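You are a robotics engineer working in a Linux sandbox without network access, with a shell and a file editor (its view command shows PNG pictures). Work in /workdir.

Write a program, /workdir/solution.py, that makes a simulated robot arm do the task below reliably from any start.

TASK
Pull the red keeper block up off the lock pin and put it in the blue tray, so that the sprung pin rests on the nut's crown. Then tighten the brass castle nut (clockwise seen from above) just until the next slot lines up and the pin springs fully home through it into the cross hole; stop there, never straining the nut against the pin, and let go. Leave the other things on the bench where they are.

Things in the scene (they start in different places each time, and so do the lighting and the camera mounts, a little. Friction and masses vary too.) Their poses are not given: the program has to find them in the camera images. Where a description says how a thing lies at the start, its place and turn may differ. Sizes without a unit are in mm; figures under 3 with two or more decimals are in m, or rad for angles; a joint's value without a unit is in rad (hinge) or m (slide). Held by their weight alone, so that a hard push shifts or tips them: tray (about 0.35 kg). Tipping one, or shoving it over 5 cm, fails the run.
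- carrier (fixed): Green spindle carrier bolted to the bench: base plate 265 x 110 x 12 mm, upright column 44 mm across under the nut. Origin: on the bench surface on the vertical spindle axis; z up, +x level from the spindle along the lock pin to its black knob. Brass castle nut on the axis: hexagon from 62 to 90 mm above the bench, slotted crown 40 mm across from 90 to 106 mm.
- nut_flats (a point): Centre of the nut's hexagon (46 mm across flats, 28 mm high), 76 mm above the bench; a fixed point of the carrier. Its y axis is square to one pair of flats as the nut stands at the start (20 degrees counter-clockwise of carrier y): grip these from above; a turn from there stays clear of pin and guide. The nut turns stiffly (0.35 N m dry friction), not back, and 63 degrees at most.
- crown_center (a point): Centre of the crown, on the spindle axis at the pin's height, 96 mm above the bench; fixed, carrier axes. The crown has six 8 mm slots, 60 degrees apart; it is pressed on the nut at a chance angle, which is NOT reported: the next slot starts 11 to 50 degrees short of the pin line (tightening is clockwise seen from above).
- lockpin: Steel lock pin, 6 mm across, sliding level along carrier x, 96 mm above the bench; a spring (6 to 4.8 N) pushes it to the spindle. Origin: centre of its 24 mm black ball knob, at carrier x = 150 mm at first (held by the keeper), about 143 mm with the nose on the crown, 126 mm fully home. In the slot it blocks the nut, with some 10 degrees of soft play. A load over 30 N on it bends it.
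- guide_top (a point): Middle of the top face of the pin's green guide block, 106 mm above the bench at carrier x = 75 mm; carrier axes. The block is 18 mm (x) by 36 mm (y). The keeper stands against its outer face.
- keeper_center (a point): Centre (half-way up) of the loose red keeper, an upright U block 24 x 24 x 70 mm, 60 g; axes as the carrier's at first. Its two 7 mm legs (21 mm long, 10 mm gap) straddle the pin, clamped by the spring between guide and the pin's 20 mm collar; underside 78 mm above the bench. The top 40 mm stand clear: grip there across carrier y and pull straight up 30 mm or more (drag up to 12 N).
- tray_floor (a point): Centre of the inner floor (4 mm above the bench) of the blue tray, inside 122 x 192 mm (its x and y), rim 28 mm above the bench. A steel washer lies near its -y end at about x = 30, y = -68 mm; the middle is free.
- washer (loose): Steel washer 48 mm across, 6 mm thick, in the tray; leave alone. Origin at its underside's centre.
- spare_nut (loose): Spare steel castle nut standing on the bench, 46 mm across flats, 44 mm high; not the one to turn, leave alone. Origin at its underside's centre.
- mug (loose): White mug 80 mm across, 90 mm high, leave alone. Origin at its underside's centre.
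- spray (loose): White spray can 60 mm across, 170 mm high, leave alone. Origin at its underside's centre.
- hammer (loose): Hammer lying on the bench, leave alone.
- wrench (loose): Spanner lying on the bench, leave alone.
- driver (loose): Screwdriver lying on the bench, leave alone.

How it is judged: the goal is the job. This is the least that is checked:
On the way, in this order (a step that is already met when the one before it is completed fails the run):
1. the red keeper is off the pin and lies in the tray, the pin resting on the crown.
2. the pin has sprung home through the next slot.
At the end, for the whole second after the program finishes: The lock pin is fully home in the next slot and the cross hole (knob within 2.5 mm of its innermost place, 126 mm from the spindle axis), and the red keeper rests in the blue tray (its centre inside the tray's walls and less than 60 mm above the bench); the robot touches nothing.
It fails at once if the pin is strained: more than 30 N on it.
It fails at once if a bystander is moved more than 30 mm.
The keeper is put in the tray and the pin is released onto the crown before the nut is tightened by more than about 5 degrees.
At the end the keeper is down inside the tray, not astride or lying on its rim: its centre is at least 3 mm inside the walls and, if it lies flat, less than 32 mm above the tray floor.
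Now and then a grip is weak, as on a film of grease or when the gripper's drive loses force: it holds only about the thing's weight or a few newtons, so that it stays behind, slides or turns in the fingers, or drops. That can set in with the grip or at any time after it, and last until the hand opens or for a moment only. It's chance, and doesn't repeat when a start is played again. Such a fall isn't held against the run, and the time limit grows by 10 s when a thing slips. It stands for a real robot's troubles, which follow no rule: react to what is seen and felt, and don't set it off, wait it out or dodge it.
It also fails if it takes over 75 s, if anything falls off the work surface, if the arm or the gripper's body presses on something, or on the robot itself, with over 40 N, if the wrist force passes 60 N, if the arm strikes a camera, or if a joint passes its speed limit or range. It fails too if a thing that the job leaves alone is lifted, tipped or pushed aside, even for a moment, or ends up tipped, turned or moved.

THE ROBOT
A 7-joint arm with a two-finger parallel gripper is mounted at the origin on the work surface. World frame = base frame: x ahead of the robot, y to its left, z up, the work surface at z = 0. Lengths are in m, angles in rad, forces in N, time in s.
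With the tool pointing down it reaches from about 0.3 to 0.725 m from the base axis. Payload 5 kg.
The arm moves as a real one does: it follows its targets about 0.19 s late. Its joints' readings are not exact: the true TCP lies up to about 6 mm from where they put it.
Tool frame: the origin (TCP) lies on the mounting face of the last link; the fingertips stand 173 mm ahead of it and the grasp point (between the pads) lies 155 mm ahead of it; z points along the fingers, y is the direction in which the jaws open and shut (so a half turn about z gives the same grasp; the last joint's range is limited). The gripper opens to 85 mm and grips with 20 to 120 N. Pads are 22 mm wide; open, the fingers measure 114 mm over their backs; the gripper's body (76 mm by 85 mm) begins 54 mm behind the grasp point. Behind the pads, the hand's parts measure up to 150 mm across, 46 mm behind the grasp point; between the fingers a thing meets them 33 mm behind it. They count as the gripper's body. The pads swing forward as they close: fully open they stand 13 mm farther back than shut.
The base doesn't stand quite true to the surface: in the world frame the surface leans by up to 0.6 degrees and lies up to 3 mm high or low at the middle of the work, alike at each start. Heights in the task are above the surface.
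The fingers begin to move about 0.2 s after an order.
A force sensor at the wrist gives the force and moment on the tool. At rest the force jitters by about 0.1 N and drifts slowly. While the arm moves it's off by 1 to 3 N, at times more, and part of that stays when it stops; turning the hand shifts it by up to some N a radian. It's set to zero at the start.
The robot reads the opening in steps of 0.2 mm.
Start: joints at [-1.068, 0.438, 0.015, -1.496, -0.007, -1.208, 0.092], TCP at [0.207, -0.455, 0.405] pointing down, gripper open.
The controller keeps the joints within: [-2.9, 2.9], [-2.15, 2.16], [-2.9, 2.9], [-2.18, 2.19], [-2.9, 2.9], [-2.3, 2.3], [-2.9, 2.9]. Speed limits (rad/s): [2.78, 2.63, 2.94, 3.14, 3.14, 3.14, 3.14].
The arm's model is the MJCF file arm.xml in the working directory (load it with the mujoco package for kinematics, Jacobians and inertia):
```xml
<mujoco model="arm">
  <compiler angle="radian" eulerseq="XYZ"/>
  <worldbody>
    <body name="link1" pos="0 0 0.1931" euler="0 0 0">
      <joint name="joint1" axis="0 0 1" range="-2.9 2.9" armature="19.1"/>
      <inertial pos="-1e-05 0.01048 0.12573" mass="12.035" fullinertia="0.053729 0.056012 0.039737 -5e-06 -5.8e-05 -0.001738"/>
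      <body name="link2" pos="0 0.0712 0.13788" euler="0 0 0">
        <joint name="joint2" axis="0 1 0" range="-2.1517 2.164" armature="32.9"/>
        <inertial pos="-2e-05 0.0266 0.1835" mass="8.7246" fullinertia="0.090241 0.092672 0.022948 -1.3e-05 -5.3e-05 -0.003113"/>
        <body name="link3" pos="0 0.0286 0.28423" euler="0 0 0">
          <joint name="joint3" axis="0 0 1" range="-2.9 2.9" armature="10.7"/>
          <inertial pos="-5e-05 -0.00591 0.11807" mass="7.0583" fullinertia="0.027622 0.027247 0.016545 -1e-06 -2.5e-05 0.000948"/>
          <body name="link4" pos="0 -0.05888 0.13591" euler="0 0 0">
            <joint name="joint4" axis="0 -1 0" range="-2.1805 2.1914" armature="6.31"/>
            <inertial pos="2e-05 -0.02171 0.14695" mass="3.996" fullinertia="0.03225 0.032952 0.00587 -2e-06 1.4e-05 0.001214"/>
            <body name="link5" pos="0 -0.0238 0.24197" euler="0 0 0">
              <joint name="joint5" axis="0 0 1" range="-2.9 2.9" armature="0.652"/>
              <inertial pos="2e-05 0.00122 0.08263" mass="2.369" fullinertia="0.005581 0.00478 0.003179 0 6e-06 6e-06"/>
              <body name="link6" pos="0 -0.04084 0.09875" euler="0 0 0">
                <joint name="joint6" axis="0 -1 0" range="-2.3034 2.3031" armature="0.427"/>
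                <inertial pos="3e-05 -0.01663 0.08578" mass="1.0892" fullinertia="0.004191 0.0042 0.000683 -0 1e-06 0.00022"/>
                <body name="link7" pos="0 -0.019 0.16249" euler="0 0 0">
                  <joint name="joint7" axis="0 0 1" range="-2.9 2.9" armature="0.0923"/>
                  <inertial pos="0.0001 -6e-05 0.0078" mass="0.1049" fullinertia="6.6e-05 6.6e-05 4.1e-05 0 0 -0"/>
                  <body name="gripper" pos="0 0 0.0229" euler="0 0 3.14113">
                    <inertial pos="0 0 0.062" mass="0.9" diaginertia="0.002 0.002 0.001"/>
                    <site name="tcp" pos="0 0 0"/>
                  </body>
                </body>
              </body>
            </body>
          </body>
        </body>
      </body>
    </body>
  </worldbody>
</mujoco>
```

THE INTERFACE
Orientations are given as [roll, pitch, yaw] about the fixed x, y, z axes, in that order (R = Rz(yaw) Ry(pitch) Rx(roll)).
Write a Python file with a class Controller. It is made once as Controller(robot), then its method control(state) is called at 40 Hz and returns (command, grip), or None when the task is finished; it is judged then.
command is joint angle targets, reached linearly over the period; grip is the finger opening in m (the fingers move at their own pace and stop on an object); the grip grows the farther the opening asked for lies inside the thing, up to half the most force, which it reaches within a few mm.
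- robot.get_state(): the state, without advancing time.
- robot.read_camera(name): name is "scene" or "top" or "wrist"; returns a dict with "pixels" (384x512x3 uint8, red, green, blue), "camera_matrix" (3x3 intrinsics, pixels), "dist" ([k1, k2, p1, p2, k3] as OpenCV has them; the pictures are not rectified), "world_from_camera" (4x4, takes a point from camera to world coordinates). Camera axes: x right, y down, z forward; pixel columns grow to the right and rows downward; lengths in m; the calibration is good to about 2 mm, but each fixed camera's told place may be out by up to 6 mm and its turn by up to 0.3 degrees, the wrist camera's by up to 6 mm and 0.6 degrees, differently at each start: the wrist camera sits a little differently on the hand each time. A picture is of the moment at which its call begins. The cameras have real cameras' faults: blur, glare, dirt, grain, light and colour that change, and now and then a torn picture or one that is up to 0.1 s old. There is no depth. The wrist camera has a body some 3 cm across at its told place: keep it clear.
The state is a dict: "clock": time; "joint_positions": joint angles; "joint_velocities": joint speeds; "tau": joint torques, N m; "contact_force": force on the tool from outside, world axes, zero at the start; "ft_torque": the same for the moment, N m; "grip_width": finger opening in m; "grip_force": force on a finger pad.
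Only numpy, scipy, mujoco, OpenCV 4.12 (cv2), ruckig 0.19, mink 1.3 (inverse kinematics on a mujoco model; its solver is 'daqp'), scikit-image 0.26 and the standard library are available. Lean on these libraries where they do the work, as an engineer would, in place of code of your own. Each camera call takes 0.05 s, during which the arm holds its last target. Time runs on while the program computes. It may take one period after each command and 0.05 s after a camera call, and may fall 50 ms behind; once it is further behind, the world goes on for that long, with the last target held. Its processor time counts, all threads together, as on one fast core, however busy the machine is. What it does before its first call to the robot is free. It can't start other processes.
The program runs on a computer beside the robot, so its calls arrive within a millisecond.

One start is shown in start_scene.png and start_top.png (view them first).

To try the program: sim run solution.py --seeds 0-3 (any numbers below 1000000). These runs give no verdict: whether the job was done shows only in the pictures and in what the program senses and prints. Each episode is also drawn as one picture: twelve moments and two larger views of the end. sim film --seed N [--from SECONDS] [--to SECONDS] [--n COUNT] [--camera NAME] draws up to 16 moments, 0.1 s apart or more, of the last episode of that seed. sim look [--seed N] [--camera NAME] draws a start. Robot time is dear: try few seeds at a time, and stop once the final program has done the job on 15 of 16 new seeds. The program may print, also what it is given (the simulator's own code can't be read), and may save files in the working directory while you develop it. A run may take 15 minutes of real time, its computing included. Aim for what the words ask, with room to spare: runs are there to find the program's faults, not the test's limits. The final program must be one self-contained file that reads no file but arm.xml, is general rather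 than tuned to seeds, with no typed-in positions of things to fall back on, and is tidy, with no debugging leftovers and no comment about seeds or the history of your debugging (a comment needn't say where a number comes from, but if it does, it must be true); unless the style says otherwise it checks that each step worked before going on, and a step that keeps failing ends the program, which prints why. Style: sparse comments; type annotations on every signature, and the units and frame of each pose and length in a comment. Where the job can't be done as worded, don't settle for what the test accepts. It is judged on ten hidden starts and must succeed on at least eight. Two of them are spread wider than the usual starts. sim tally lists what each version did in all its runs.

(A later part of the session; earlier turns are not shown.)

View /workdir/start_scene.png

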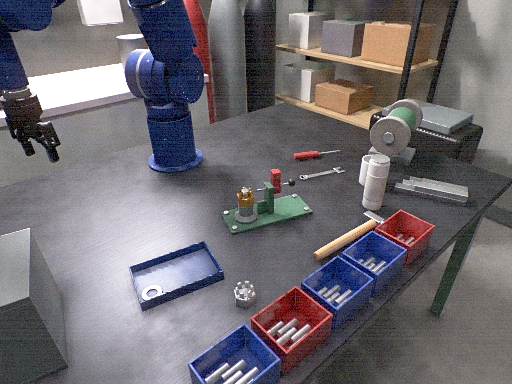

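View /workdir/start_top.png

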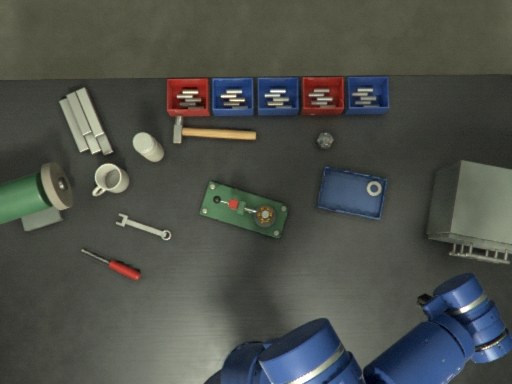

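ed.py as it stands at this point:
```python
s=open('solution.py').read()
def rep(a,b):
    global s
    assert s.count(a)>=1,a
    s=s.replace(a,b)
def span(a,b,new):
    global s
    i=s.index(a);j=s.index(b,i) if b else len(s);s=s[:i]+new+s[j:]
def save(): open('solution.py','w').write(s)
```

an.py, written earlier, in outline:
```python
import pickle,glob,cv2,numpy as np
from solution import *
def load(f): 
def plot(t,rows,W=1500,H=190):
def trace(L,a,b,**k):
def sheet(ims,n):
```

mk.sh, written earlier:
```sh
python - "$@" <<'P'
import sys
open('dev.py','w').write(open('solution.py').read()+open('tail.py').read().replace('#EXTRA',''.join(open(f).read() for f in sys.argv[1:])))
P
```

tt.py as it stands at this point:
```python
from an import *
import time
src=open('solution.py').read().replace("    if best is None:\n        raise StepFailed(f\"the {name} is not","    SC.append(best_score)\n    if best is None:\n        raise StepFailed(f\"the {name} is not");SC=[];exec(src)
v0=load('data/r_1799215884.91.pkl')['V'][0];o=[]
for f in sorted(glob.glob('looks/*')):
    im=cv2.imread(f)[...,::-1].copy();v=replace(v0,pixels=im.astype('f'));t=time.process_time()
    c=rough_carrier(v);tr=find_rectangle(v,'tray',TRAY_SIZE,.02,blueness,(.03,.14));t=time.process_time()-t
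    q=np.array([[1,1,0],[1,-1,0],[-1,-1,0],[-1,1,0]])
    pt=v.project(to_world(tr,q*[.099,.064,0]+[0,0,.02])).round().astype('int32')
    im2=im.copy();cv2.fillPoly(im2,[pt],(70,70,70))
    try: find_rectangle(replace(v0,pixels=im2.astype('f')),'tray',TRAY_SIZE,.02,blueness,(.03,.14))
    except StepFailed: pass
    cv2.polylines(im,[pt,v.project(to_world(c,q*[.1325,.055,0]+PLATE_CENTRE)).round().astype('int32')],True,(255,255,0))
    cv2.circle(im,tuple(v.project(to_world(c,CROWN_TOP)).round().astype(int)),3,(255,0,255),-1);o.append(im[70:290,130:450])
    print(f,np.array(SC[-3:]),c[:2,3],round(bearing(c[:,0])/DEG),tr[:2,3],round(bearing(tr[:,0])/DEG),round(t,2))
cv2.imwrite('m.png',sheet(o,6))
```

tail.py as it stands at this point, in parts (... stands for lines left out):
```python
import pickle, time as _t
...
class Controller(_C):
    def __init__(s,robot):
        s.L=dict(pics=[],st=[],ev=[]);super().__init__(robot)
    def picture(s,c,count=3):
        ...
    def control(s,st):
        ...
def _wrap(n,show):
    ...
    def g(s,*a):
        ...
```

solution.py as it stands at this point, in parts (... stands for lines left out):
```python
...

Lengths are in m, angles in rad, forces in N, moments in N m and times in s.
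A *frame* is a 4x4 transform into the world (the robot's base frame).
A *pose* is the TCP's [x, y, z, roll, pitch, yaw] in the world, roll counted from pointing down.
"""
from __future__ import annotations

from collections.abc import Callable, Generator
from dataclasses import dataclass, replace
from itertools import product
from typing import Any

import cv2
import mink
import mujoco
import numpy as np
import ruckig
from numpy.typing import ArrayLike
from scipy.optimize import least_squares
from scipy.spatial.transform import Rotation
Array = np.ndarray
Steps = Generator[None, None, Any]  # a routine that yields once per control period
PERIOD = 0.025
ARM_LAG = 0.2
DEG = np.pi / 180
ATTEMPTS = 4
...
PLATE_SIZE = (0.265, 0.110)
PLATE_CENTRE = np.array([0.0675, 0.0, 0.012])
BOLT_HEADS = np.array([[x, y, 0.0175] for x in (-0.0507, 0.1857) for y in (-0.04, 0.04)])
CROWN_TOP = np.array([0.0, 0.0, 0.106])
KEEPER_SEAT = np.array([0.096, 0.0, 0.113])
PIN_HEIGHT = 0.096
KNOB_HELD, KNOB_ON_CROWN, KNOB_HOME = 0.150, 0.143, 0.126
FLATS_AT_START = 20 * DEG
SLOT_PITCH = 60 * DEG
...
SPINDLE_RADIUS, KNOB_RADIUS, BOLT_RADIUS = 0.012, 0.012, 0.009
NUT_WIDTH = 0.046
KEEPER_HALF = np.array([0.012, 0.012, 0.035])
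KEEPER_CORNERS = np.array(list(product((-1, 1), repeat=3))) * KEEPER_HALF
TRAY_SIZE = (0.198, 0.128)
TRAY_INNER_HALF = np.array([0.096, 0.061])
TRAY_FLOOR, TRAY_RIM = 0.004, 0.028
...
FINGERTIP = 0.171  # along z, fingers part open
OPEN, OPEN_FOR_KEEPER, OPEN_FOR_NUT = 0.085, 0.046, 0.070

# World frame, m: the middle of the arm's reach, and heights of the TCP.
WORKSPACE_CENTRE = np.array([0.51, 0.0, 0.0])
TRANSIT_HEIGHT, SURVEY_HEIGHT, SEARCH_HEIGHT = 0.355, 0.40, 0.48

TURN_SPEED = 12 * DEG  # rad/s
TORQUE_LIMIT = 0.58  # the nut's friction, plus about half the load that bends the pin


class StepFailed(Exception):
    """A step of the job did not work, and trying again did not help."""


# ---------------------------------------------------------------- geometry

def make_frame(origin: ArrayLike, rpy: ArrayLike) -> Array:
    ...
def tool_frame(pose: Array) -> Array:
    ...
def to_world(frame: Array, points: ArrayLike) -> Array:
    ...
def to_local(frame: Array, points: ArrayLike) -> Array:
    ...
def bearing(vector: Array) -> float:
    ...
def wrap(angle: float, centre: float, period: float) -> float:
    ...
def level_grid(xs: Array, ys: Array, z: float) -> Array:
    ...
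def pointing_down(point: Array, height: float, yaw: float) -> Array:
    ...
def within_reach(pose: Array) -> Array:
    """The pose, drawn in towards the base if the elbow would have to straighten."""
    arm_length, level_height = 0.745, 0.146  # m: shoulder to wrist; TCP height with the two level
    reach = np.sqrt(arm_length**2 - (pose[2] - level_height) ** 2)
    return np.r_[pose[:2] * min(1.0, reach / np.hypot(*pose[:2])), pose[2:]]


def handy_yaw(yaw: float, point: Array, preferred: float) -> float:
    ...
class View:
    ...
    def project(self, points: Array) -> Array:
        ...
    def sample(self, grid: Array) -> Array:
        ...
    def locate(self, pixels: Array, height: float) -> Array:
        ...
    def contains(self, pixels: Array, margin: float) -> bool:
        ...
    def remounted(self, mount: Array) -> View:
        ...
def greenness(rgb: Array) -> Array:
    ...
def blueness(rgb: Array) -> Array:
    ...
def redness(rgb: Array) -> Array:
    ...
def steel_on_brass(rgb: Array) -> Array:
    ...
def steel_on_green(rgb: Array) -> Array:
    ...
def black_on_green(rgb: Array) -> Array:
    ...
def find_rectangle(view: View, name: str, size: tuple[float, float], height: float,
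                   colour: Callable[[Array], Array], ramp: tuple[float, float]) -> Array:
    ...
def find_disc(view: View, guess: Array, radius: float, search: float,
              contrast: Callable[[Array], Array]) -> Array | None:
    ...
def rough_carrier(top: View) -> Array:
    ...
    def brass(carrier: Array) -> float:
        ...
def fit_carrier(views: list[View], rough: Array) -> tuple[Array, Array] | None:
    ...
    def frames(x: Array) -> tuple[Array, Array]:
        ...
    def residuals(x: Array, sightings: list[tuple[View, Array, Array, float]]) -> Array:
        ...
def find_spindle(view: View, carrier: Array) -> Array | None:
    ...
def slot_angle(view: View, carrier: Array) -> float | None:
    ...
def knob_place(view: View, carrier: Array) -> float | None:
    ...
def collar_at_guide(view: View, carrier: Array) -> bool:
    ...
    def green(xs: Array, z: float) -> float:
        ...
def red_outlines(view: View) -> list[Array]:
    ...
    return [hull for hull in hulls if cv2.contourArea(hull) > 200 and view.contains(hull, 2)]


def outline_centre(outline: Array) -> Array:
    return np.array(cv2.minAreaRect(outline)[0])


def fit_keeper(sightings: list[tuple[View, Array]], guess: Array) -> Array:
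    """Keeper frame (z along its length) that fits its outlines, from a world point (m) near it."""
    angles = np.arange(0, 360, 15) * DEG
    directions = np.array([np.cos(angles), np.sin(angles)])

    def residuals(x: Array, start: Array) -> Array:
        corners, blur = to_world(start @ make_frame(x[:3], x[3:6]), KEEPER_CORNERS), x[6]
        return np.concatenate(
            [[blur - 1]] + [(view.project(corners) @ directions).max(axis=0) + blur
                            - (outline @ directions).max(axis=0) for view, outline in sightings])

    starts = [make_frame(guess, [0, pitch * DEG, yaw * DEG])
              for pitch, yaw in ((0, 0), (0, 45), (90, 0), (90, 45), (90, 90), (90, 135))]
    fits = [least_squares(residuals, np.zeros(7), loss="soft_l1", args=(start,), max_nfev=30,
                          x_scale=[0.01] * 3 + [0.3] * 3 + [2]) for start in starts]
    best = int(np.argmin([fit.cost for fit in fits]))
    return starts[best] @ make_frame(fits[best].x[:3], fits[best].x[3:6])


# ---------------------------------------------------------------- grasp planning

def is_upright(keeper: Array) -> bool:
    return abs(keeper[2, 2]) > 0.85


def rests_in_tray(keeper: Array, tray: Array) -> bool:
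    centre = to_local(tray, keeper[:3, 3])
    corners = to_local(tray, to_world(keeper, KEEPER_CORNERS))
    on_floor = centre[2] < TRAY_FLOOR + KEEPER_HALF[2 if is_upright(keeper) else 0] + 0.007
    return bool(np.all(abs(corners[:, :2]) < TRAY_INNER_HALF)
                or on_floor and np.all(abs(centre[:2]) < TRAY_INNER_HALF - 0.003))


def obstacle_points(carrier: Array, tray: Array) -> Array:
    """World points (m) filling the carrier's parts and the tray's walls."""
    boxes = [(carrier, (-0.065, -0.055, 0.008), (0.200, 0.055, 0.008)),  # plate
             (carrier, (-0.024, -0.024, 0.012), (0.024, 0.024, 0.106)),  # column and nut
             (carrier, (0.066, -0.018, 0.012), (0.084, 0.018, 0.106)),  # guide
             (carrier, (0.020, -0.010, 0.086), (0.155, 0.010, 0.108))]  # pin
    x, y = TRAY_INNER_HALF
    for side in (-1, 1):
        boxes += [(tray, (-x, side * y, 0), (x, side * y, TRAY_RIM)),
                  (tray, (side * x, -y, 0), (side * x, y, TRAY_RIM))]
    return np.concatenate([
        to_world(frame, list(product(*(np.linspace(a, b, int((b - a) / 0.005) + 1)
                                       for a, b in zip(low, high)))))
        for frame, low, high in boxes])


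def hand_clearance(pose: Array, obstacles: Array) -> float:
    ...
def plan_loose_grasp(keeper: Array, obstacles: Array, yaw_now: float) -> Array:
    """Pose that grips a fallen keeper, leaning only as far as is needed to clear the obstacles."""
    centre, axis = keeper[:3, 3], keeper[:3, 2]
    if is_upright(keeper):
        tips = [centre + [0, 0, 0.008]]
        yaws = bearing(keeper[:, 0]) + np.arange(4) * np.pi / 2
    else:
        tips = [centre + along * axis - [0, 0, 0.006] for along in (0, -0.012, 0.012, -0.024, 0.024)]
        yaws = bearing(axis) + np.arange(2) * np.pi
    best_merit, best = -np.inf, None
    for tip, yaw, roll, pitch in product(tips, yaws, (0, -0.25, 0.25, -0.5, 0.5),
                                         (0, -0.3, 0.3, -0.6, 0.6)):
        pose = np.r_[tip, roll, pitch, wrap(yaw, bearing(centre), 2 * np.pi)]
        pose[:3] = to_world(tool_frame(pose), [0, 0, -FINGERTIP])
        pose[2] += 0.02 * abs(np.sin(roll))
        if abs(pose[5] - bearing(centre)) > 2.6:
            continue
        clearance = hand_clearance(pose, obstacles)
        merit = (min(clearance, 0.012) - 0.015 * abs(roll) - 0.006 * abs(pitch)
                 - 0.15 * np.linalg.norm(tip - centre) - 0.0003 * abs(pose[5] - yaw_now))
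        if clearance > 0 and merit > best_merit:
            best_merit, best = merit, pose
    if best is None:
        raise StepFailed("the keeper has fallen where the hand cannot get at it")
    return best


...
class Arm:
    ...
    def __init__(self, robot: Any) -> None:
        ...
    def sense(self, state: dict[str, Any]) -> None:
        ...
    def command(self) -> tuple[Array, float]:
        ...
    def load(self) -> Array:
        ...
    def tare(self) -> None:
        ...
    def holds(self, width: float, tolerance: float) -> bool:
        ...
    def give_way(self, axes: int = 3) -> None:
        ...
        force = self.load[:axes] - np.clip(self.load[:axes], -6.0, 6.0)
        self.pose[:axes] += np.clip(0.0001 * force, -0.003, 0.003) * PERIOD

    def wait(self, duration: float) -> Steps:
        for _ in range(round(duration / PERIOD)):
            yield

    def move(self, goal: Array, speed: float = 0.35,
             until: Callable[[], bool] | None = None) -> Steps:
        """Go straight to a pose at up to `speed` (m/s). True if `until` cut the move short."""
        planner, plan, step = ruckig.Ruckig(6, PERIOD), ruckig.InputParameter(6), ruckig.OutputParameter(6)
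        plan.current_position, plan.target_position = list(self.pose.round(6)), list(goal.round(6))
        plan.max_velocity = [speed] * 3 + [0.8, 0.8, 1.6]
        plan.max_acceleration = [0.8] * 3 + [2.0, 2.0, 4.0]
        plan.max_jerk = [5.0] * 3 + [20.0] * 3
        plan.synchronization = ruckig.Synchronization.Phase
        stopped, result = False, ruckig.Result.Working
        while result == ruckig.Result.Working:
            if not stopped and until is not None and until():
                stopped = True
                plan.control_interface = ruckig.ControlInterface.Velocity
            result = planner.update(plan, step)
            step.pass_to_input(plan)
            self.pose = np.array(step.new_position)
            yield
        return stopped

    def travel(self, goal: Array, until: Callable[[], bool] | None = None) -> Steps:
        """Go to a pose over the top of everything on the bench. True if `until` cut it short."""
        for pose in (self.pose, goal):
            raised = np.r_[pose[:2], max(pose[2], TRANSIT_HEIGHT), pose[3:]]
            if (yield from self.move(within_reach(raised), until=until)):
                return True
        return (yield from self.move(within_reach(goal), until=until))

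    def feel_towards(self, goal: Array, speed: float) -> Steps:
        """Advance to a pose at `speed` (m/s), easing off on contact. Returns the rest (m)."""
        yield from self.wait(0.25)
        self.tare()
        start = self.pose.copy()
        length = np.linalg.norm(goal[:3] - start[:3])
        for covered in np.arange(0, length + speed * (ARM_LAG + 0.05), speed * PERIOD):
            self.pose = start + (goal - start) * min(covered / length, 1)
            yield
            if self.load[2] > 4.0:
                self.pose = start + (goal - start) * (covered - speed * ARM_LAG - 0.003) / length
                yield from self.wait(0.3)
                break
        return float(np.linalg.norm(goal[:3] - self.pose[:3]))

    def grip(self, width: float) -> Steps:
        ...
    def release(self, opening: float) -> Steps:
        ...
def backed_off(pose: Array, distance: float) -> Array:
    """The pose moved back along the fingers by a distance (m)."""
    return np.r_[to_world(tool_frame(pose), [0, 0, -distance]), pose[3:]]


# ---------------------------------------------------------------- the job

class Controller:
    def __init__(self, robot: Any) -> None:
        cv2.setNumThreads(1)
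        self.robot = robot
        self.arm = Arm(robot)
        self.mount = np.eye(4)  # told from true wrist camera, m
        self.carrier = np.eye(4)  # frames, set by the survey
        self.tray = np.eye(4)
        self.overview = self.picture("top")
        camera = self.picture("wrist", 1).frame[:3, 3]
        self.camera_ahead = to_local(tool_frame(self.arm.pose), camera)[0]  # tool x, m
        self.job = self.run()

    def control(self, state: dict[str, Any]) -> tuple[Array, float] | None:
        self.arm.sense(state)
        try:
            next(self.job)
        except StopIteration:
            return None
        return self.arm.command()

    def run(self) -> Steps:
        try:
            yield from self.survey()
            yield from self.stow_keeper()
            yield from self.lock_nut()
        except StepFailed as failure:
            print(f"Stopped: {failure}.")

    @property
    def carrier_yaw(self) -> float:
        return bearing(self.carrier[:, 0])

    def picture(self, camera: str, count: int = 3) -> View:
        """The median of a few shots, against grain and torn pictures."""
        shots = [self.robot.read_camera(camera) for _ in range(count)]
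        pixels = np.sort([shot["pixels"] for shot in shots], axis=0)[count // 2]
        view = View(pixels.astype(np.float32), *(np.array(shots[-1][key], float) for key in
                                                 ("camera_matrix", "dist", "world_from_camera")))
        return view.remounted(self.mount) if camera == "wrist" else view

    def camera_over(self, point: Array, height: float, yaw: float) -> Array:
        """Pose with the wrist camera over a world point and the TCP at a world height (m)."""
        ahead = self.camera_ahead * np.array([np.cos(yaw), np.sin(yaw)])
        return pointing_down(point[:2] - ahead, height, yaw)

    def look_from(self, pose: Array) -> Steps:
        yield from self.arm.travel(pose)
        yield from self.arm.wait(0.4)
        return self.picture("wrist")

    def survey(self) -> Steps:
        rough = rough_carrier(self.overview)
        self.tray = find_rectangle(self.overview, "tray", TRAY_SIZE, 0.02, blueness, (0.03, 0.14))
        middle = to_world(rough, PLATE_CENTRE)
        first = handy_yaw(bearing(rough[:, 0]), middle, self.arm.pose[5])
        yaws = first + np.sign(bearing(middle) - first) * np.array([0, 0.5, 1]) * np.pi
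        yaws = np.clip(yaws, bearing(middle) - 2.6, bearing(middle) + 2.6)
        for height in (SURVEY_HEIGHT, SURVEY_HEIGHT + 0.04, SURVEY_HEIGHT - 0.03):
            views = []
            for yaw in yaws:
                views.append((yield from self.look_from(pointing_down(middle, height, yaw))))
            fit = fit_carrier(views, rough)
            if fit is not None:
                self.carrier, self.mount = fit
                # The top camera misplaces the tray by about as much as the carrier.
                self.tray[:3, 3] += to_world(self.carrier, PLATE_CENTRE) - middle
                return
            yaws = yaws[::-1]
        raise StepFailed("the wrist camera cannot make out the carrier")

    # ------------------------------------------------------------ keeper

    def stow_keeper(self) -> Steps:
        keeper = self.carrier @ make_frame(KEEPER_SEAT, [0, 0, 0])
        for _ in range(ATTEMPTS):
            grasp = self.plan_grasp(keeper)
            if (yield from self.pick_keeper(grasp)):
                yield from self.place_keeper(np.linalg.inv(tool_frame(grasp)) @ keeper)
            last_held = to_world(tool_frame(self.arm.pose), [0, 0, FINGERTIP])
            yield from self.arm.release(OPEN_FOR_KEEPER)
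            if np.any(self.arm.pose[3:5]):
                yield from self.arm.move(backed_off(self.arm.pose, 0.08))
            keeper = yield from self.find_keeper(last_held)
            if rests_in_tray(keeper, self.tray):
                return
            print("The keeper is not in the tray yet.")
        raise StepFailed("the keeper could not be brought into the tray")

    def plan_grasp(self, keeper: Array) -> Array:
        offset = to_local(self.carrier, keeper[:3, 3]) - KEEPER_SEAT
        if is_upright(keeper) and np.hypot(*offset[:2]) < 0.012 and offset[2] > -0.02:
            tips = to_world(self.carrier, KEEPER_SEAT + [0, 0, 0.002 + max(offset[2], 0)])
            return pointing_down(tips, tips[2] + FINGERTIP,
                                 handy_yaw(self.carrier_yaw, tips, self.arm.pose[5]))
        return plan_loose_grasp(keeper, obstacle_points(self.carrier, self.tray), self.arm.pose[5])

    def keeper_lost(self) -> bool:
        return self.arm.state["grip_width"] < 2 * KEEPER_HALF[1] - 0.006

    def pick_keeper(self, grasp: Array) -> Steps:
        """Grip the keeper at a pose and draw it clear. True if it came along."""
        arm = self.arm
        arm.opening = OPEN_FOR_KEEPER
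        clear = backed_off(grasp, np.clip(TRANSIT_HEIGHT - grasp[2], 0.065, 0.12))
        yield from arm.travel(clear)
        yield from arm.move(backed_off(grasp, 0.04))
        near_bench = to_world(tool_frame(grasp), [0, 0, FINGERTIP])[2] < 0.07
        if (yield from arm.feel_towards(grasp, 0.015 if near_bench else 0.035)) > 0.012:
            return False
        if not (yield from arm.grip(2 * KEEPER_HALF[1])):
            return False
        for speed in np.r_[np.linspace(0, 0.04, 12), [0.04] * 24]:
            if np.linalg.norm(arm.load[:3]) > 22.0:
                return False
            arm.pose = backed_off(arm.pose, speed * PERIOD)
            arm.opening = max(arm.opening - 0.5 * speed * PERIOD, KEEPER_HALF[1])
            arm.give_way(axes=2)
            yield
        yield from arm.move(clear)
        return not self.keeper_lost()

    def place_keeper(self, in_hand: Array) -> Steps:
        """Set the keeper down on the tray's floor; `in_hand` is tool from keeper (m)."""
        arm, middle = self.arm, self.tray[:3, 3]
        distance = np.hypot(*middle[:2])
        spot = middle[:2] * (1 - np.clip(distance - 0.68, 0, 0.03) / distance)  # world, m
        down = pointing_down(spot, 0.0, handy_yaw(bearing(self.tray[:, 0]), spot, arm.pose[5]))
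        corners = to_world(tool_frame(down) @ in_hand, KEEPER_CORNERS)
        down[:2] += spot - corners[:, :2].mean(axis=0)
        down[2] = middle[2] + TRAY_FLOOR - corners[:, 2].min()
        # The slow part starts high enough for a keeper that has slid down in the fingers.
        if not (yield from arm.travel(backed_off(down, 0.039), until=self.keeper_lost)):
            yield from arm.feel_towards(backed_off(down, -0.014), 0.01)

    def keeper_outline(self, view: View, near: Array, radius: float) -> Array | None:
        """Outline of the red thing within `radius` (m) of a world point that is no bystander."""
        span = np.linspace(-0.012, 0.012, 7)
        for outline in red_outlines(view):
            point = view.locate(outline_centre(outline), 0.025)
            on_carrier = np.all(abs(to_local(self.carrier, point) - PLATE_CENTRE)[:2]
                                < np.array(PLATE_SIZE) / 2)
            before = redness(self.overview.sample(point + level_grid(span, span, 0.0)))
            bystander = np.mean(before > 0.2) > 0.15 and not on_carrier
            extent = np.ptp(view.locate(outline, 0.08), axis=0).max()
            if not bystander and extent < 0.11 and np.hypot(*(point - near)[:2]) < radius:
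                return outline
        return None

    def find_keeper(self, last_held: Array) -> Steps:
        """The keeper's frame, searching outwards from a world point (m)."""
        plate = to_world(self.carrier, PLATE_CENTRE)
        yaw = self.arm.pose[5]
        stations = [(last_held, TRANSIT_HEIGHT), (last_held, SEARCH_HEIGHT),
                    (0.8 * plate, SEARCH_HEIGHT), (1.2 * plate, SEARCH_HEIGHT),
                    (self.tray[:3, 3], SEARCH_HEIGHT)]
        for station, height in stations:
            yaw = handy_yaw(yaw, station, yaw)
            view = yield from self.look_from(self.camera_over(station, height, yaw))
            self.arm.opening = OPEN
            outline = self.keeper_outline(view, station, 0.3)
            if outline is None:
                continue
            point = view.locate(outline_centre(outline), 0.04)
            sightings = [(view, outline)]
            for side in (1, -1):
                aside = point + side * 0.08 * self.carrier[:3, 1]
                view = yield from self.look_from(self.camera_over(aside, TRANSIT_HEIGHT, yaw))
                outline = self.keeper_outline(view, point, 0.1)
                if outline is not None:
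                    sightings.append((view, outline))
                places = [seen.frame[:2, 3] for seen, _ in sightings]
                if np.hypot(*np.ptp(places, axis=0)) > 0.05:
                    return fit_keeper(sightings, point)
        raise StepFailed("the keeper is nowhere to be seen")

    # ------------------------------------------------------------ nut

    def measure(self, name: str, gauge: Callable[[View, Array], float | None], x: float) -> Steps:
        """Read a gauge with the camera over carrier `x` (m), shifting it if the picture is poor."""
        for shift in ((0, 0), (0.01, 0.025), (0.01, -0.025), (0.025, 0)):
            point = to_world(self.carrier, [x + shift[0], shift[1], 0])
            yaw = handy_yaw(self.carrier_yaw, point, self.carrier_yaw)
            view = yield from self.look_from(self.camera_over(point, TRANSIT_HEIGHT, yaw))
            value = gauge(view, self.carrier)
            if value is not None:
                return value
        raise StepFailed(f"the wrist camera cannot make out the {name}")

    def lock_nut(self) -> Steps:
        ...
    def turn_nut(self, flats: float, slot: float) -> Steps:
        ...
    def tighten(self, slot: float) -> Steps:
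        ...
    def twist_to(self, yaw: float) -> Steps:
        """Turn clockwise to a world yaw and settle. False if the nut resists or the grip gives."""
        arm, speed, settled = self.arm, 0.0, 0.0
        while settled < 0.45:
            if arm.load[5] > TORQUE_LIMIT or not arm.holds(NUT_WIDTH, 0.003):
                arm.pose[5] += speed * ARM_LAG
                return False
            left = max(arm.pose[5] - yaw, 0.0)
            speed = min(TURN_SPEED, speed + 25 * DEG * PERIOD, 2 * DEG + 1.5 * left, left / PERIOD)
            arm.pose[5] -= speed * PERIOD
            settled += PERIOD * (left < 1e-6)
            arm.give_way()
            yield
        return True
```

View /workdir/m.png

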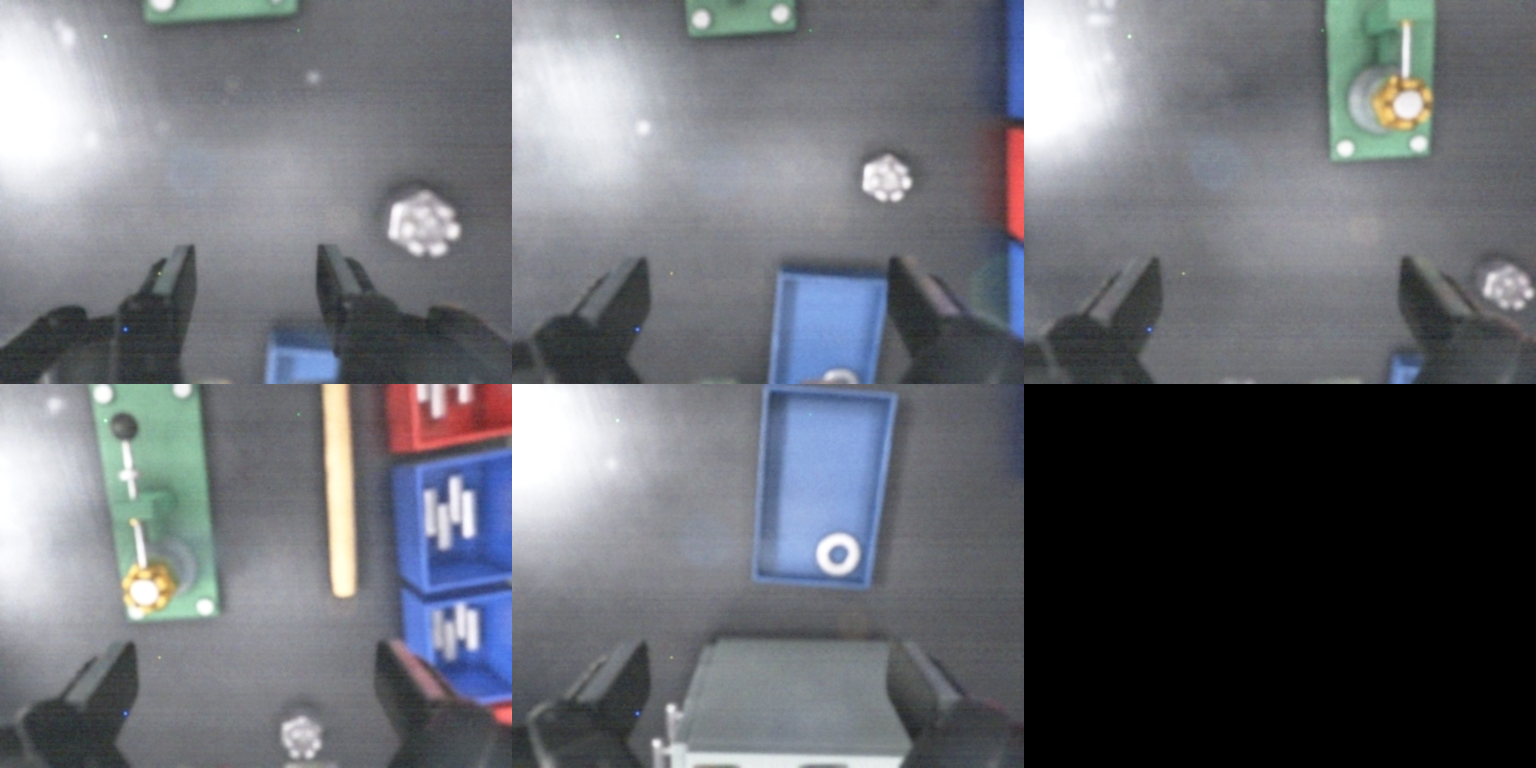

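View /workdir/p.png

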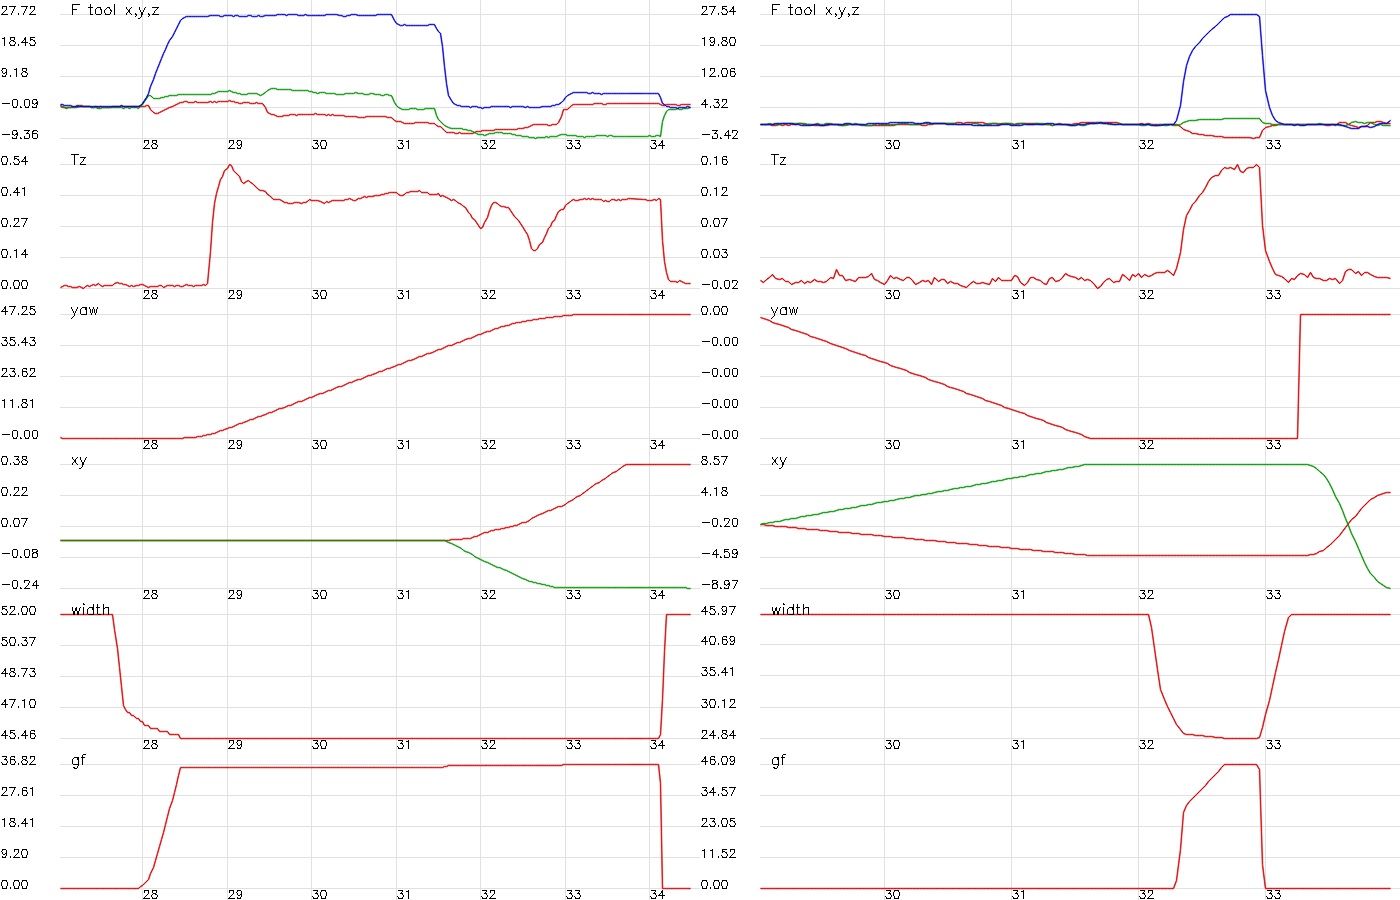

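```bash
cd /workdir; python - <<'E'
from ed import *
rep("TORQUE_LIMIT = 0.58  # the nut's friction, plus about half the load that bends the pin\n",
"""TORQUE_LIMIT = 0.58  # the nut's friction, plus about half the load that bends the pin
CLIMB_TORQUE_LIMIT = 0.75  # while the pin's nose climbs the edge of the slot behind
CLIMB_END = 38 * DEG  # turn still to go when that climb is over
""")
rep('''            if arm.load[5] > TORQUE_LIMIT or not arm.holds(NUT_WIDTH, 0.003):
                arm.pose[5] += speed * ARM_LAG
                return False
            left = max(arm.pose[5] - yaw, 0.0)
''','''            left = max(arm.pose[5] - yaw, 0.0)
            limit = CLIMB_TORQUE_LIMIT if left > CLIMB_END else TORQUE_LIMIT
            if arm.load[5] > limit or not arm.holds(NUT_WIDTH, 0.002):
                arm.pose[5] += speed * ARM_LAG
                return False
''')
span('def fit_keeper','# ---------------------------------------------------------------- grasp','''def new_red_spot(before: View, now: View) -> Array | None:
    """World point (m) on the bench where a fixed camera sees red that was not there before."""
    span = np.arange(-0.6, 0.6, 0.004)
    grid = WORKSPACE_CENTRE + level_grid(span[abs(span) < 0.35], span, KEEPER_HALF[0])
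    old, new = (redness(cv2.blur(view.sample(grid), (3, 3))) for view in (before, now))
    change = cv2.blur(new - cv2.dilate(np.maximum(old, 0), np.ones((5, 5), np.uint8)), (5, 5))
    _, score, _, (column, row) = cv2.minMaxLoc(change)
    return grid[row, column] if score > 0.15 else None


def fit_keeper(sightings: list[tuple[View, Array]], floor: Array) -> Array:
    """Keeper frame (z along its length) that fits its outlines.

    It rests squarely near `floor` (world, m) unless two views show clearly otherwise.
    """
    angles = np.arange(0, 360, 15) * DEG
    directions = np.array([np.cos(angles), np.sin(angles)])

    def mismatch(keeper: Array, blur: float) -> Array:
        corners = to_world(keeper, KEEPER_CORNERS)
        return np.concatenate(
            [[blur - 1]] + [(view.project(corners) @ directions).max(axis=0) + blur
                            - (outline @ directions).max(axis=0) for view, outline in sightings])

    def refine(start: Array, free: list[int]) -> tuple[float, Array]:
        def moved(x: Array) -> Array:
            change = np.zeros(6)
            change[free] = x[1:]
            keeper = make_frame([0, 0, 0], 0.3 * change[3:]) @ start
            keeper[:3, 3] = start[:3, 3] + 0.01 * change[:3]
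            return keeper

        fit = least_squares(lambda x: mismatch(moved(x), x[0]), np.zeros(len(free) + 1),
                            loss="soft_l1", max_nfev=30)
        return fit.cost, moved(fit.x)

    starts = [make_frame(floor + [0, 0, KEEPER_HALF[2]], [0, 0, yaw * DEG]) for yaw in (0, 45)]
    starts += [make_frame(floor + [0, 0, KEEPER_HALF[0]], [0, np.pi / 2, yaw * DEG])
               for yaw in (0, 45, 90, 135)]
    fits = [refine(start, [0, 1, 5]) for start in starts]
    if len(sightings) > 1:
        loose = [refine(start, list(range(6))) for start in starts]
        fits += [(2 * cost + 40, keeper) for cost, keeper in loose if keeper[2, 3] > floor[2] + 0.01]
    return min(fits, key=lambda fit: fit[0])[1]


''')
span('def rests_in_tray','def obstacle_points','''def over_plate(point: Array, carrier: Array) -> bool:
    return bool(np.all(abs(to_local(carrier, point) - PLATE_CENTRE)[:2] < np.array(PLATE_SIZE) / 2))


def over_tray(points: Array, tray: Array, margin: float) -> bool:
    """Whether world points all lie inside the tray's walls by a margin (m)."""
    return bool(np.all(abs(to_local(tray, points)[..., :2]) < TRAY_INNER_HALF - margin))


def rests_in_tray(keeper: Array, tray: Array) -> bool:
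    height = to_local(tray, keeper[:3, 3])[2] - TRAY_FLOOR
    on_floor = height < KEEPER_HALF[2 if is_upright(keeper) else 0] + 0.003
    return over_tray(to_world(keeper, KEEPER_CORNERS), tray, -0.01 if on_floor else 0.0)


''')
rep("- [0, 0, 0.006] for along","- [0, 0, 0.003] for along")
rep('''        self.overview = self.picture("top")
''','''        self.at_start = {camera: self.picture(camera) for camera in ("scene", "top")}
''')
rep('''        rough = rough_carrier(self.overview)
        self.tray = find_rectangle(self.overview,''','''        top = self.at_start["top"]
        rough = rough_carrier(top)
        self.tray = find_rectangle(top,''')
rep('''            grasp = self.plan_grasp(keeper)
            if (yield from self.pick_keeper(grasp)):
                yield from self.place_keeper(np.linalg.inv(tool_frame(grasp)) @ keeper)
''','''            if (yield from self.grip_keeper(self.plan_grasp(keeper))):
                in_hand = np.linalg.inv(tool_frame(self.arm.pose)) @ keeper
                if (yield from self.pull_keeper()):
                    yield from self.place_keeper(in_hand)
''')
rep("            if np.any(self.arm.pose[3:5]):","            if abs(self.arm.pose[3:5]).max() > 0.1:")
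span('    def pick_keeper','    def place_keeper','''    def grip_keeper(self, grasp: Array) -> Steps:
        """Reach a pose and close on the keeper. True if it is held."""
        arm = self.arm
        arm.opening = OPEN_FOR_KEEPER
        yield from arm.travel(backed_off(grasp, np.clip(TRANSIT_HEIGHT - grasp[2], 0.06, 0.1)))
        near_bench = to_world(tool_frame(grasp), [0, 0, FINGERTIP])[2] < 0.038
        # Near the bench, probe as far as the pads will swing forward when they close.
        start, probe, speed = (0.022, 0.004, 0.012) if near_bench else (0.042, 0.0, 0.035)
        yield from arm.move(backed_off(grasp, start))
        if (yield from arm.feel_towards(backed_off(grasp, -probe), speed)) > 0.012:
            return False
        yield from arm.move(backed_off(arm.pose, probe))
        return (yield from arm.grip(2 * KEEPER_HALF[1]))

    def pull_keeper(self) -> Steps:
        """Draw the keeper back along the fingers. True if it came along."""
        arm = self.arm
        for speed in np.r_[np.linspace(0, 0.04, 12), [0.04] * 26]:
            if max(np.hypot(*arm.load[:2]), -arm.load[2]) > 22.0:
                return False
            arm.pose = backed_off(arm.pose, speed * PERIOD)
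            arm.opening = max(arm.opening - 0.5 * speed * PERIOD, KEEPER_HALF[1])
            arm.give_way(axes=2)
            yield
        yield from arm.move(backed_off(arm.pose, 0.038))
        return not self.keeper_lost()

''')
span('        # The slow part starts','    # ------------------------------------------------------------ nut','''        # The slow part starts high enough for a keeper that has slid down in the fingers.
        if not (yield from arm.travel(backed_off(down, 0.039), 0.25, until=self.keeper_lost)):
            yield from arm.feel_towards(backed_off(down, -0.002), 0.01)

    def keeper_outline(self, view: View, near: Array, radius: float) -> Array | None:
        """Outline of the red thing within `radius` (m) of a world point that is no bystander."""
        span = np.linspace(-0.012, 0.012, 7)
        for outline in red_outlines(view):
            point = view.locate(outline_centre(outline), 0.025)
            before = redness(self.at_start["top"].sample(point + level_grid(span, span, 0.0)))
            bystander = np.mean(before > 0.2) > 0.15 and not over_plate(point, self.carrier)
            extent = np.ptp(view.locate(outline, 0.08), axis=0).max()
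            if not bystander and extent < 0.11 and np.hypot(*(point - near)[:2]) < radius:
                return outline
        return None

    def floor_under(self, point: Array) -> Array:
        """World point (m) on the bench, the plate or the tray's floor below a world point."""
        height = (TRAY_FLOOR if over_tray(point, self.tray, 0.0)
                  else PLATE_CENTRE[2] if over_plate(point, self.carrier) else 0.0)
        return np.r_[point[:2], self.carrier[2, 3] + height]

    def search_places(self, last_held: Array) -> Iterator[tuple[Array, float]]:
        """World points (m) to look for the keeper at, each with the TCP's height (m)."""
        yield last_held, TRANSIT_HEIGHT
        for place in (to_world(self.carrier, PLATE_CENTRE), self.tray[:3, 3], last_held):
            for camera, before in self.at_start.items():
                spot = new_red_spot(before, self.picture(camera))
                if spot is not None:
                    yield spot, SURVEY_HEIGHT
            yield place, SEARCH_HEIGHT

    def look_at(self, point: Array, height: float, aside: float = 0.0) -> Steps:
        """View of a world point (m) from a TCP height (m), shifted `aside` (m) along the jaws."""
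        yaw = np.clip(self.arm.pose[5], bearing(point) - 2.4, bearing(point) + 2.4)
        shift = [0.2 * (height - 0.15), aside, 0]  # m: the camera looks back at the fingers
        over = to_world(make_frame(point, [0, 0, yaw]), shift)
        return (yield from self.look_from(self.camera_over(over, height, yaw)))

    def find_keeper(self, last_held: Array) -> Steps:
        """The keeper's frame, searching outwards from a world point (m)."""
        for place, height in self.search_places(last_held):
            first = yield from self.look_at(place, height)
            self.arm.opening = OPEN
            outline = self.keeper_outline(first, place, 0.3)
            if outline is None:
                continue
            floor = self.floor_under(first.locate(outline_centre(outline), 0.025))
            if over_tray(first.locate(outline, TRAY_RIM), self.tray, 0.008):
                return fit_keeper([(first, outline)], floor)
            for aside in (0.07, -0.07):
                second = yield from self.look_at(floor, TRANSIT_HEIGHT, aside)
                again = self.keeper_outline(second, floor, 0.15)
                if again is not None and np.hypot(*(second.frame - first.frame)[:2, 3]) > 0.04:
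                    return fit_keeper([(first, outline), (second, again)], floor)
        raise StepFailed("the keeper is nowhere to be seen")

''')
rep("Callable, Generator","Callable, Generator, Iterator")
span('    def travel','    def feel_towards','''    def travel(self, goal: Array, speed: float = FREE_SPEED,
               until: Callable[[], bool] | None = None) -> Steps:
        """As `move`, but over the top of everything on the bench."""
        raised = [np.r_[pose[:2], max(pose[2], TRANSIT_HEIGHT), pose[3:]] for pose in (self.pose, goal)]
        for waypoint in (*raised, goal):
            if (yield from self.move(within_reach(waypoint), speed, until)):
                return True
        return False

''')
rep("speed: float = 0.35","speed: float = FREE_SPEED")
rep("TURN_SPEED = 12","FREE_SPEED = 0.35  # m/s\nTURN_SPEED = 12")
rep('''    """The pose, drawn in towards the base if the elbow would have to straighten."""''','''    """The pose, shifted radially if the elbow would have to straighten or fold too far."""''')
rep('''    return np.r_[pose[:2] * min(1.0, reach / np.hypot(*pose[:2])), pose[2:]]''','''    radius = np.hypot(*pose[:2])
    return np.r_[pose[:2] * np.clip(radius, 0.32, reach) / radius, pose[2:]]''')
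rep("        if abs(pose[5] - bearing(centre)) > 2.6:","        if abs(pose[5] - bearing(centre)) > 2.6 or not np.allclose(within_reach(pose), pose):")
save()
E
sed -i "s/^_wrap('pick_keeper'.*/_wrap('grip_keeper',lambda s,a,r:(r,a[0][3:5]));_wrap('pull_keeper',lambda s,a,r:r)/; s/L=dict(pics=\[\],st=\[\],ev=\[\]);/L=dict(pics=[],st=[],ev=[]);/" tail.py; sed -i "s/s.overview/s.at_start['top']/" x_drop.py
cat > kt.py <<'E'
from an import *
import time
for f,pairs in (('data/r_1799217812.11.pkl',[(7,9),(10,12),(13,15),(13,)]),('data/r_1799217709.39.pkl',[(5,7),(5,)]),('data/r_1799215884.91.pkl',[(5,6),(5,),(3,4),(2,3)]),('data/r_1799216900.57.pkl',[(5,6),(3,4),(2,3)]),('data/r_1799217417.55.pkl',[(5,6),(3,4),(2,3)])):
  L=load(f);c=Controller.__new__(Controller);c.carrier=L['carrier'];c.tray=L['tray']
  for p in pairs:
    V=[L['V'][i].remounted(L['mount']) if i<5 else L['V'][i] for i in p];S=[(v,red_outlines(v)[0]) for v in V];t=time.process_time()
    k=fit_keeper(S,c.floor_under(V[0].locate(outline_centre(S[0][1]),.025)));print(p,to_local(c.carrier,k[:3,3])*1e3,k[2,2].round(2),rests_in_tray(k,c.tray),round(time.process_time()-t,2))
E
python kt.py
```

```text
(7, 9) [-104.17    6.79   12.42] 0.0 False 0.29
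(10, 12) [-103.93    6.54   12.41] 0.0 False 0.29
(13, 15) [-281.47  176.94   18.44] 0.0 True 0.34
(13,) [-282.2   176.45   18.44] 0.0 True 0.11
(5, 7) [-208.44   98.87   16.63] 0.0 True 0.3
(5,) [-208.91   98.25   16.63] 0.0 True 0.1
(5, 6) [-219.11 -198.96   52.31] -0.99 True 0.23
(5,) [-219.85 -195.78   39.26] 1.0 True 0.1
(3, 4) [ 96.1    2.8  128.57] -0.99 False 0.45
(2, 3) [ 98.65   3.23 125.19] 0.96 False 0.45
(5, 6) [-292.41   18.43   55.04] 0.99 True 0.41
(3, 4) [ 96.12   0.35 118.67] 1.0 False 0.41
(2, 3) [ 98.34  -0.14 119.4 ] 0.99 False 0.41
(5, 6) [-257.62  -87.93   39.62] 1.0 True 0.41
(3, 4) [ 96.82   2.02 126.25] 0.99 False 0.36
(2, 3) [ 98.29   1.6  119.24] 0.99 False 0.26
```

```bash
cd /workdir; python - <<'E'
from ed import *
rep('''            tips = to_world(self.carrier, KEEPER_SEAT + [0, 0, 0.002 + max(offset[2], 0)])''','''            tips = to_world(self.carrier, KEEPER_SEAT + [0, 0, max(offset[2] - 0.002, 0.002)])''')
save()
E
cat > x_stay.py <<'E'
_pl=Controller.pull_keeper;_tw=Controller.twist_to
def _pull(s):
    first=not hasattr(s,'p1');s.p1=1;g=_pl(s);n=0;k=(2,24)[int(abs(s.at_start['top'].frame[0,3])*1e7)%2]
    while True:
        try: next(g)
        except StopIteration as e: return e.value
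        n+=1
        if first and n==k: print('forced stay',k)
        if first and n>=k: s.arm.opening=.028 if n<56 else .012
        yield
def _twist(s,y):
    first=not hasattr(s,'t1');s.t1=1;g=_tw(s,y);n=0
    while True:
        try: next(g)
        except StopIteration as e: return e.value
        n+=1
        if first and n==25: s.arm.opening=.055
        yield
Controller.pull_keeper=_pull;Controller.twist_to=_twist
E
sh mk.sh x_drop.py; sim run dev.py --seeds 6-8 | tee out.txt; sh mk.sh x_stay.py; sim run dev.py --seeds 10-11 | tee -a out.txt
```

```text
seed 6: ran (75.38 s, 1.68 s of it while the program computed)
  peaks (forces smoothed over 0.04 s; joint_speed as a share of its limit): {'wrist_N': 25.04, 'joint_speed': 0.5}
  printed:
    0.3-8.2 survey F3 T0.02 (array([0.555 , 0.0632, 0.0028]), 83.8, array([ 0.5808, -0.3883]))
    8.2-12.8 grip_keeper F4 T0.02 (np.True_, array([0., 0.]))
    12.8-14.4 pull_keeper F10 T0.02 True
    forced drop at 0.001
    14.4-15.4 place_keeper F1 T0.01 LOST
    15.9-30.1 find_keeper F2 T0.02 (array([0.6199, 0.0316, 0.0116]), array([ 0.1715, -0.138 ,  0.0102]), 0.0)
    The keeper is not in the tray yet.
    30.1-35.1 grip_keeper F11 T0.03 (False, array([0., 0.]))
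    35.6-38.9 find_keeper F12 T0.04 (array([0.6199, 0.0305, 0.0116]), array([ 0.1713, -0.1391,  0.0102]), 0.0)
    The keeper is not in the tray yet.
    38.9-46.0 grip_keeper F2 T0.03 (np.True_, array([0., 0.]))
    46.0-47.5 pull_keeper F2 T0.02 True
    47.5-56.8 place_keeper F26 T0.02 0.1919
    57.3-59.4 find_keeper F2 T0.02 (array([0.0062, 0.0173, 0.0156]), array([-0.4372, -0.0588,  0.0182]), 0.0)
    59.4-61.8 measure F2 T0.03 ('slots', 24.2)
    61.8-63.4 measure F2 T0.02 ('knob', 144.6)
    68.0-71.1 twist_to F25 T0.41 (True, 0.045460999999999994)
    71.8-73.9 measure F2 T0.01 ('knob', 126.5)
    Done: keeper in the tray, pin home (knob at 126.5 mm).
    data/r_1799218315.84.pkl
seed 7: ran (46.15 s, 2.45 s of it while the program computed)
  peaks (forces smoothed over 0.04 s; joint_speed as a share of its limit): {'wrist_N': 16.7, 'joint_speed': 0.5}
  printed:
    0.3-8.3 survey F2 T0.02 (array([ 0.4833, -0.0097,  0.0009]), 76.5, array([ 0.6109, -0.3362]))
    8.3-13.1 grip_keeper F7 T0.03 (np.True_, array([0., 0.]))
    13.1-14.6 pull_keeper F15 T0.01 True
    forced drop at 0.04
    14.6-15.9 place_keeper F2 T0.01 LOST
    16.4-20.6 find_keeper F2 T0.01 (array([ 0.3479, -0.0728,  0.0118]), array([ 0.0669, -0.227 ,  0.0121]), 0.0)
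    The keeper is not in the tray yet.
    20.6-24.6 grip_keeper F10 T0.02 (False, array([0., 0.]))
    25.2-28.6 find_keeper F10 T0.02 (array([ 0.3476, -0.0722,  0.0118]), array([ 0.0664, -0.2264,  0.0121]), 0.0)
    The keeper is not in the tray yet.
    28.6-32.6 grip_keeper F13 T0.02 (False, array([0., 0.]))
    33.2-36.6 find_keeper F13 T0.01 (array([ 0.3475, -0.0716,  0.0118]), array([ 0.0663, -0.2259,  0.0121]), 0.0)
    The keeper is not in the tray yet.
    36.6-40.6 grip_keeper F16 T0.01 (False, array([0., 0.]))
    41.1-44.6 find_keeper F16 T0.02 (array([ 0.3472, -0.0709,  0.0118]), array([ 0.0659, -0.2251,  0.0121]), 0.0)
    The keeper is not in the tray yet.
    Stopped: the keeper could not be brought into the tray.
    data/r_1799218237.42.pkl
seed 8: ran (55.79 s, 1.47 s of it while the program computed)
  peaks (forces smoothed over 0.04 s; joint_speed as a share of its limit): {'wrist_N': 50.63, 'joint_speed': 0.5}
  printed:
    0.3-8.2 survey F4 T0.03 (array([0.5144, 0.0861, 0.0013]), 104.8, array([ 0.4117, -0.2306]))
    8.2-12.9 grip_keeper F7 T0.06 (np.True_, array([0., 0.]))
    12.9-14.4 pull_keeper F8 T0.09 True
    forced drop at 0.16
    14.4-16.2 place_keeper F2 T0.01 LOST
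    16.7-19.0 find_keeper F1 T-0.00 (array([ 0.1464, -0.0761,  0.0117]), array([-0.1767,  0.0514,  0.013 ]), 0.0)
    The keeper is not in the tray yet.
    19.0-26.4 grip_keeper F14 T0.01 (np.True_, array([0., 0.]))
    26.4-28.0 pull_keeper F2 T-0.00 True
    28.0-35.5 place_keeper F51 T0.02 0.1891
    36.1-38.2 find_keeper F2 T0.02 (array([ 0.0016, -0.0012,  0.0157]), array([-0.2789,  0.1783,  0.0183]), 0.0)
    38.2-40.2 measure F2 T0.03 ('slots', 46.2)
    40.2-41.7 measure F2 T0.03 ('knob', 144.1)
    46.4-51.4 twist_to F24 T0.45 (True, 0.045460999999999994)
    52.1-54.3 measure F2 T-0.00 ('knob', 126.0)
    Done: keeper in the tray, pin home (knob at 126.0 mm).
    data/r_1799218254.05.pkl
seed 6 drawn, picture: /workdir/pics/film_19_6.png
seed 7 drawn, picture: /workdir/pics/film_19_7.png
seed 8 drawn, picture: /workdir/pics/film_19_8.png
3 run
seed 10: ran (58.73 s, 1.73 s of it while the program computed)
  peaks (forces smoothed over 0.04 s; joint_speed as a share of its limit): {'wrist_N': 23.92, 'joint_speed': 0.54}
  printed:
    0.3-8.1 survey F2 T0.03 (array([ 0.5053, -0.1562, -0.0012]), 72.3, array([ 0.5591, -0.3703]))
    8.1-12.8 grip_keeper F7 T0.02 (np.True_, array([0., 0.]))
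    forced stay 2
    12.8-14.3 pull_keeper F7 T0.00 True
    14.3-14.7 place_keeper F1 T-0.00 LOST
    15.2-17.7 find_keeper F1 T0.00 (array([0.3065, 0.0107, 0.1173]), array([0.0955, 0.0011, 0.1173]), -1.0)
    The keeper is not in the tray yet.
    17.7-22.4 grip_keeper F6 T0.01 (np.True_, array([0., 0.]))
    22.4-24.0 pull_keeper F10 T0.01 True
    24.0-30.7 place_keeper F23 T0.02 0.2164
    31.3-33.3 find_keeper F1 T0.02 (array([-0.0023, -0.0001,  0.0389]), array([-0.1897, -0.1176,  0.0385]), 1.0)
    33.3-35.0 measure F2 T0.02 ('slots', 33.5)
    35.0-36.6 measure F2 T0.02 ('knob', 144.3)
    41.2-42.1 twist_to F22 T0.38 (False, 0.051544999999999994)
    42.6-44.7 measure F1 T0.02 ('knob', 143.8)
    The pin is not home yet.
    44.7-46.3 measure F2 T0.02 ('slots', 29.8)
    50.9-54.5 twist_to F24 T0.42 (True, 0.04563)
    55.2-57.3 measure F2 T0.03 ('knob', 126.0)
    Done: keeper in the tray, pin home (knob at 126.0 mm).
    data/r_1799218439.38.pkl
seed 11: ran (59.0 s, 1.12 s of it while the program computed)
  peaks (forces smoothed over 0.04 s; joint_speed as a share of its limit): {'wrist_N': 33.57, 'joint_speed': 0.54}
  printed:
    0.3-7.5 survey F3 T0.01 (array([ 0.4889, -0.1156, -0.0004]), 65.7, array([ 0.1166, -0.5551]))
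    7.5-12.2 grip_keeper F4 T0.08 (np.True_, array([0., 0.]))
    forced stay 24
    12.2-13.8 pull_keeper F12 T0.11 True
    13.8-14.2 place_keeper F1 T0.01 LOST
    14.7-17.1 find_keeper F1 T0.01 (array([ 0.5652, -0.351 ,  0.1269]), array([0.0933, 0.0019, 0.1269]), -1.0)
    The keeper is not in the tray yet.
    17.1-21.8 grip_keeper F3 T0.06 (np.True_, array([0., 0.]))
    21.8-23.3 pull_keeper F14 T0.07 True
    23.3-31.5 place_keeper F34 T0.01 0.2125
    32.0-34.0 find_keeper F1 T0.00 (array([-0.0001,  0.0022,  0.0389]), array([-0.5544,  0.1606,  0.0409]), 1.0)
    34.0-37.0 measure F2 T0.01 ('slots', 13.6)
    37.0-38.6 measure F2 T0.01 ('knob', 144.2)
    43.2-44.0 twist_to F22 T0.34 (False, 0.051376)
    44.6-46.7 measure F2 T0.01 ('knob', 142.7)
    The pin is not home yet.
    46.7-48.3 measure F2 T0.01 ('slots', 9.4)
    52.9-54.8 twist_to F22 T0.35 (True, 0.04563)
    55.5-57.5 measure F2 T0.01 ('knob', 126.3)
    Done: keeper in the tray, pin home (knob at 126.3 mm).
    data/r_1799218437.88.pkl
seed 10 drawn, picture: /workdir/pics/film_21_10.png
seed 11 drawn, picture: /workdir/pics/film_21_11.png
2 run
```

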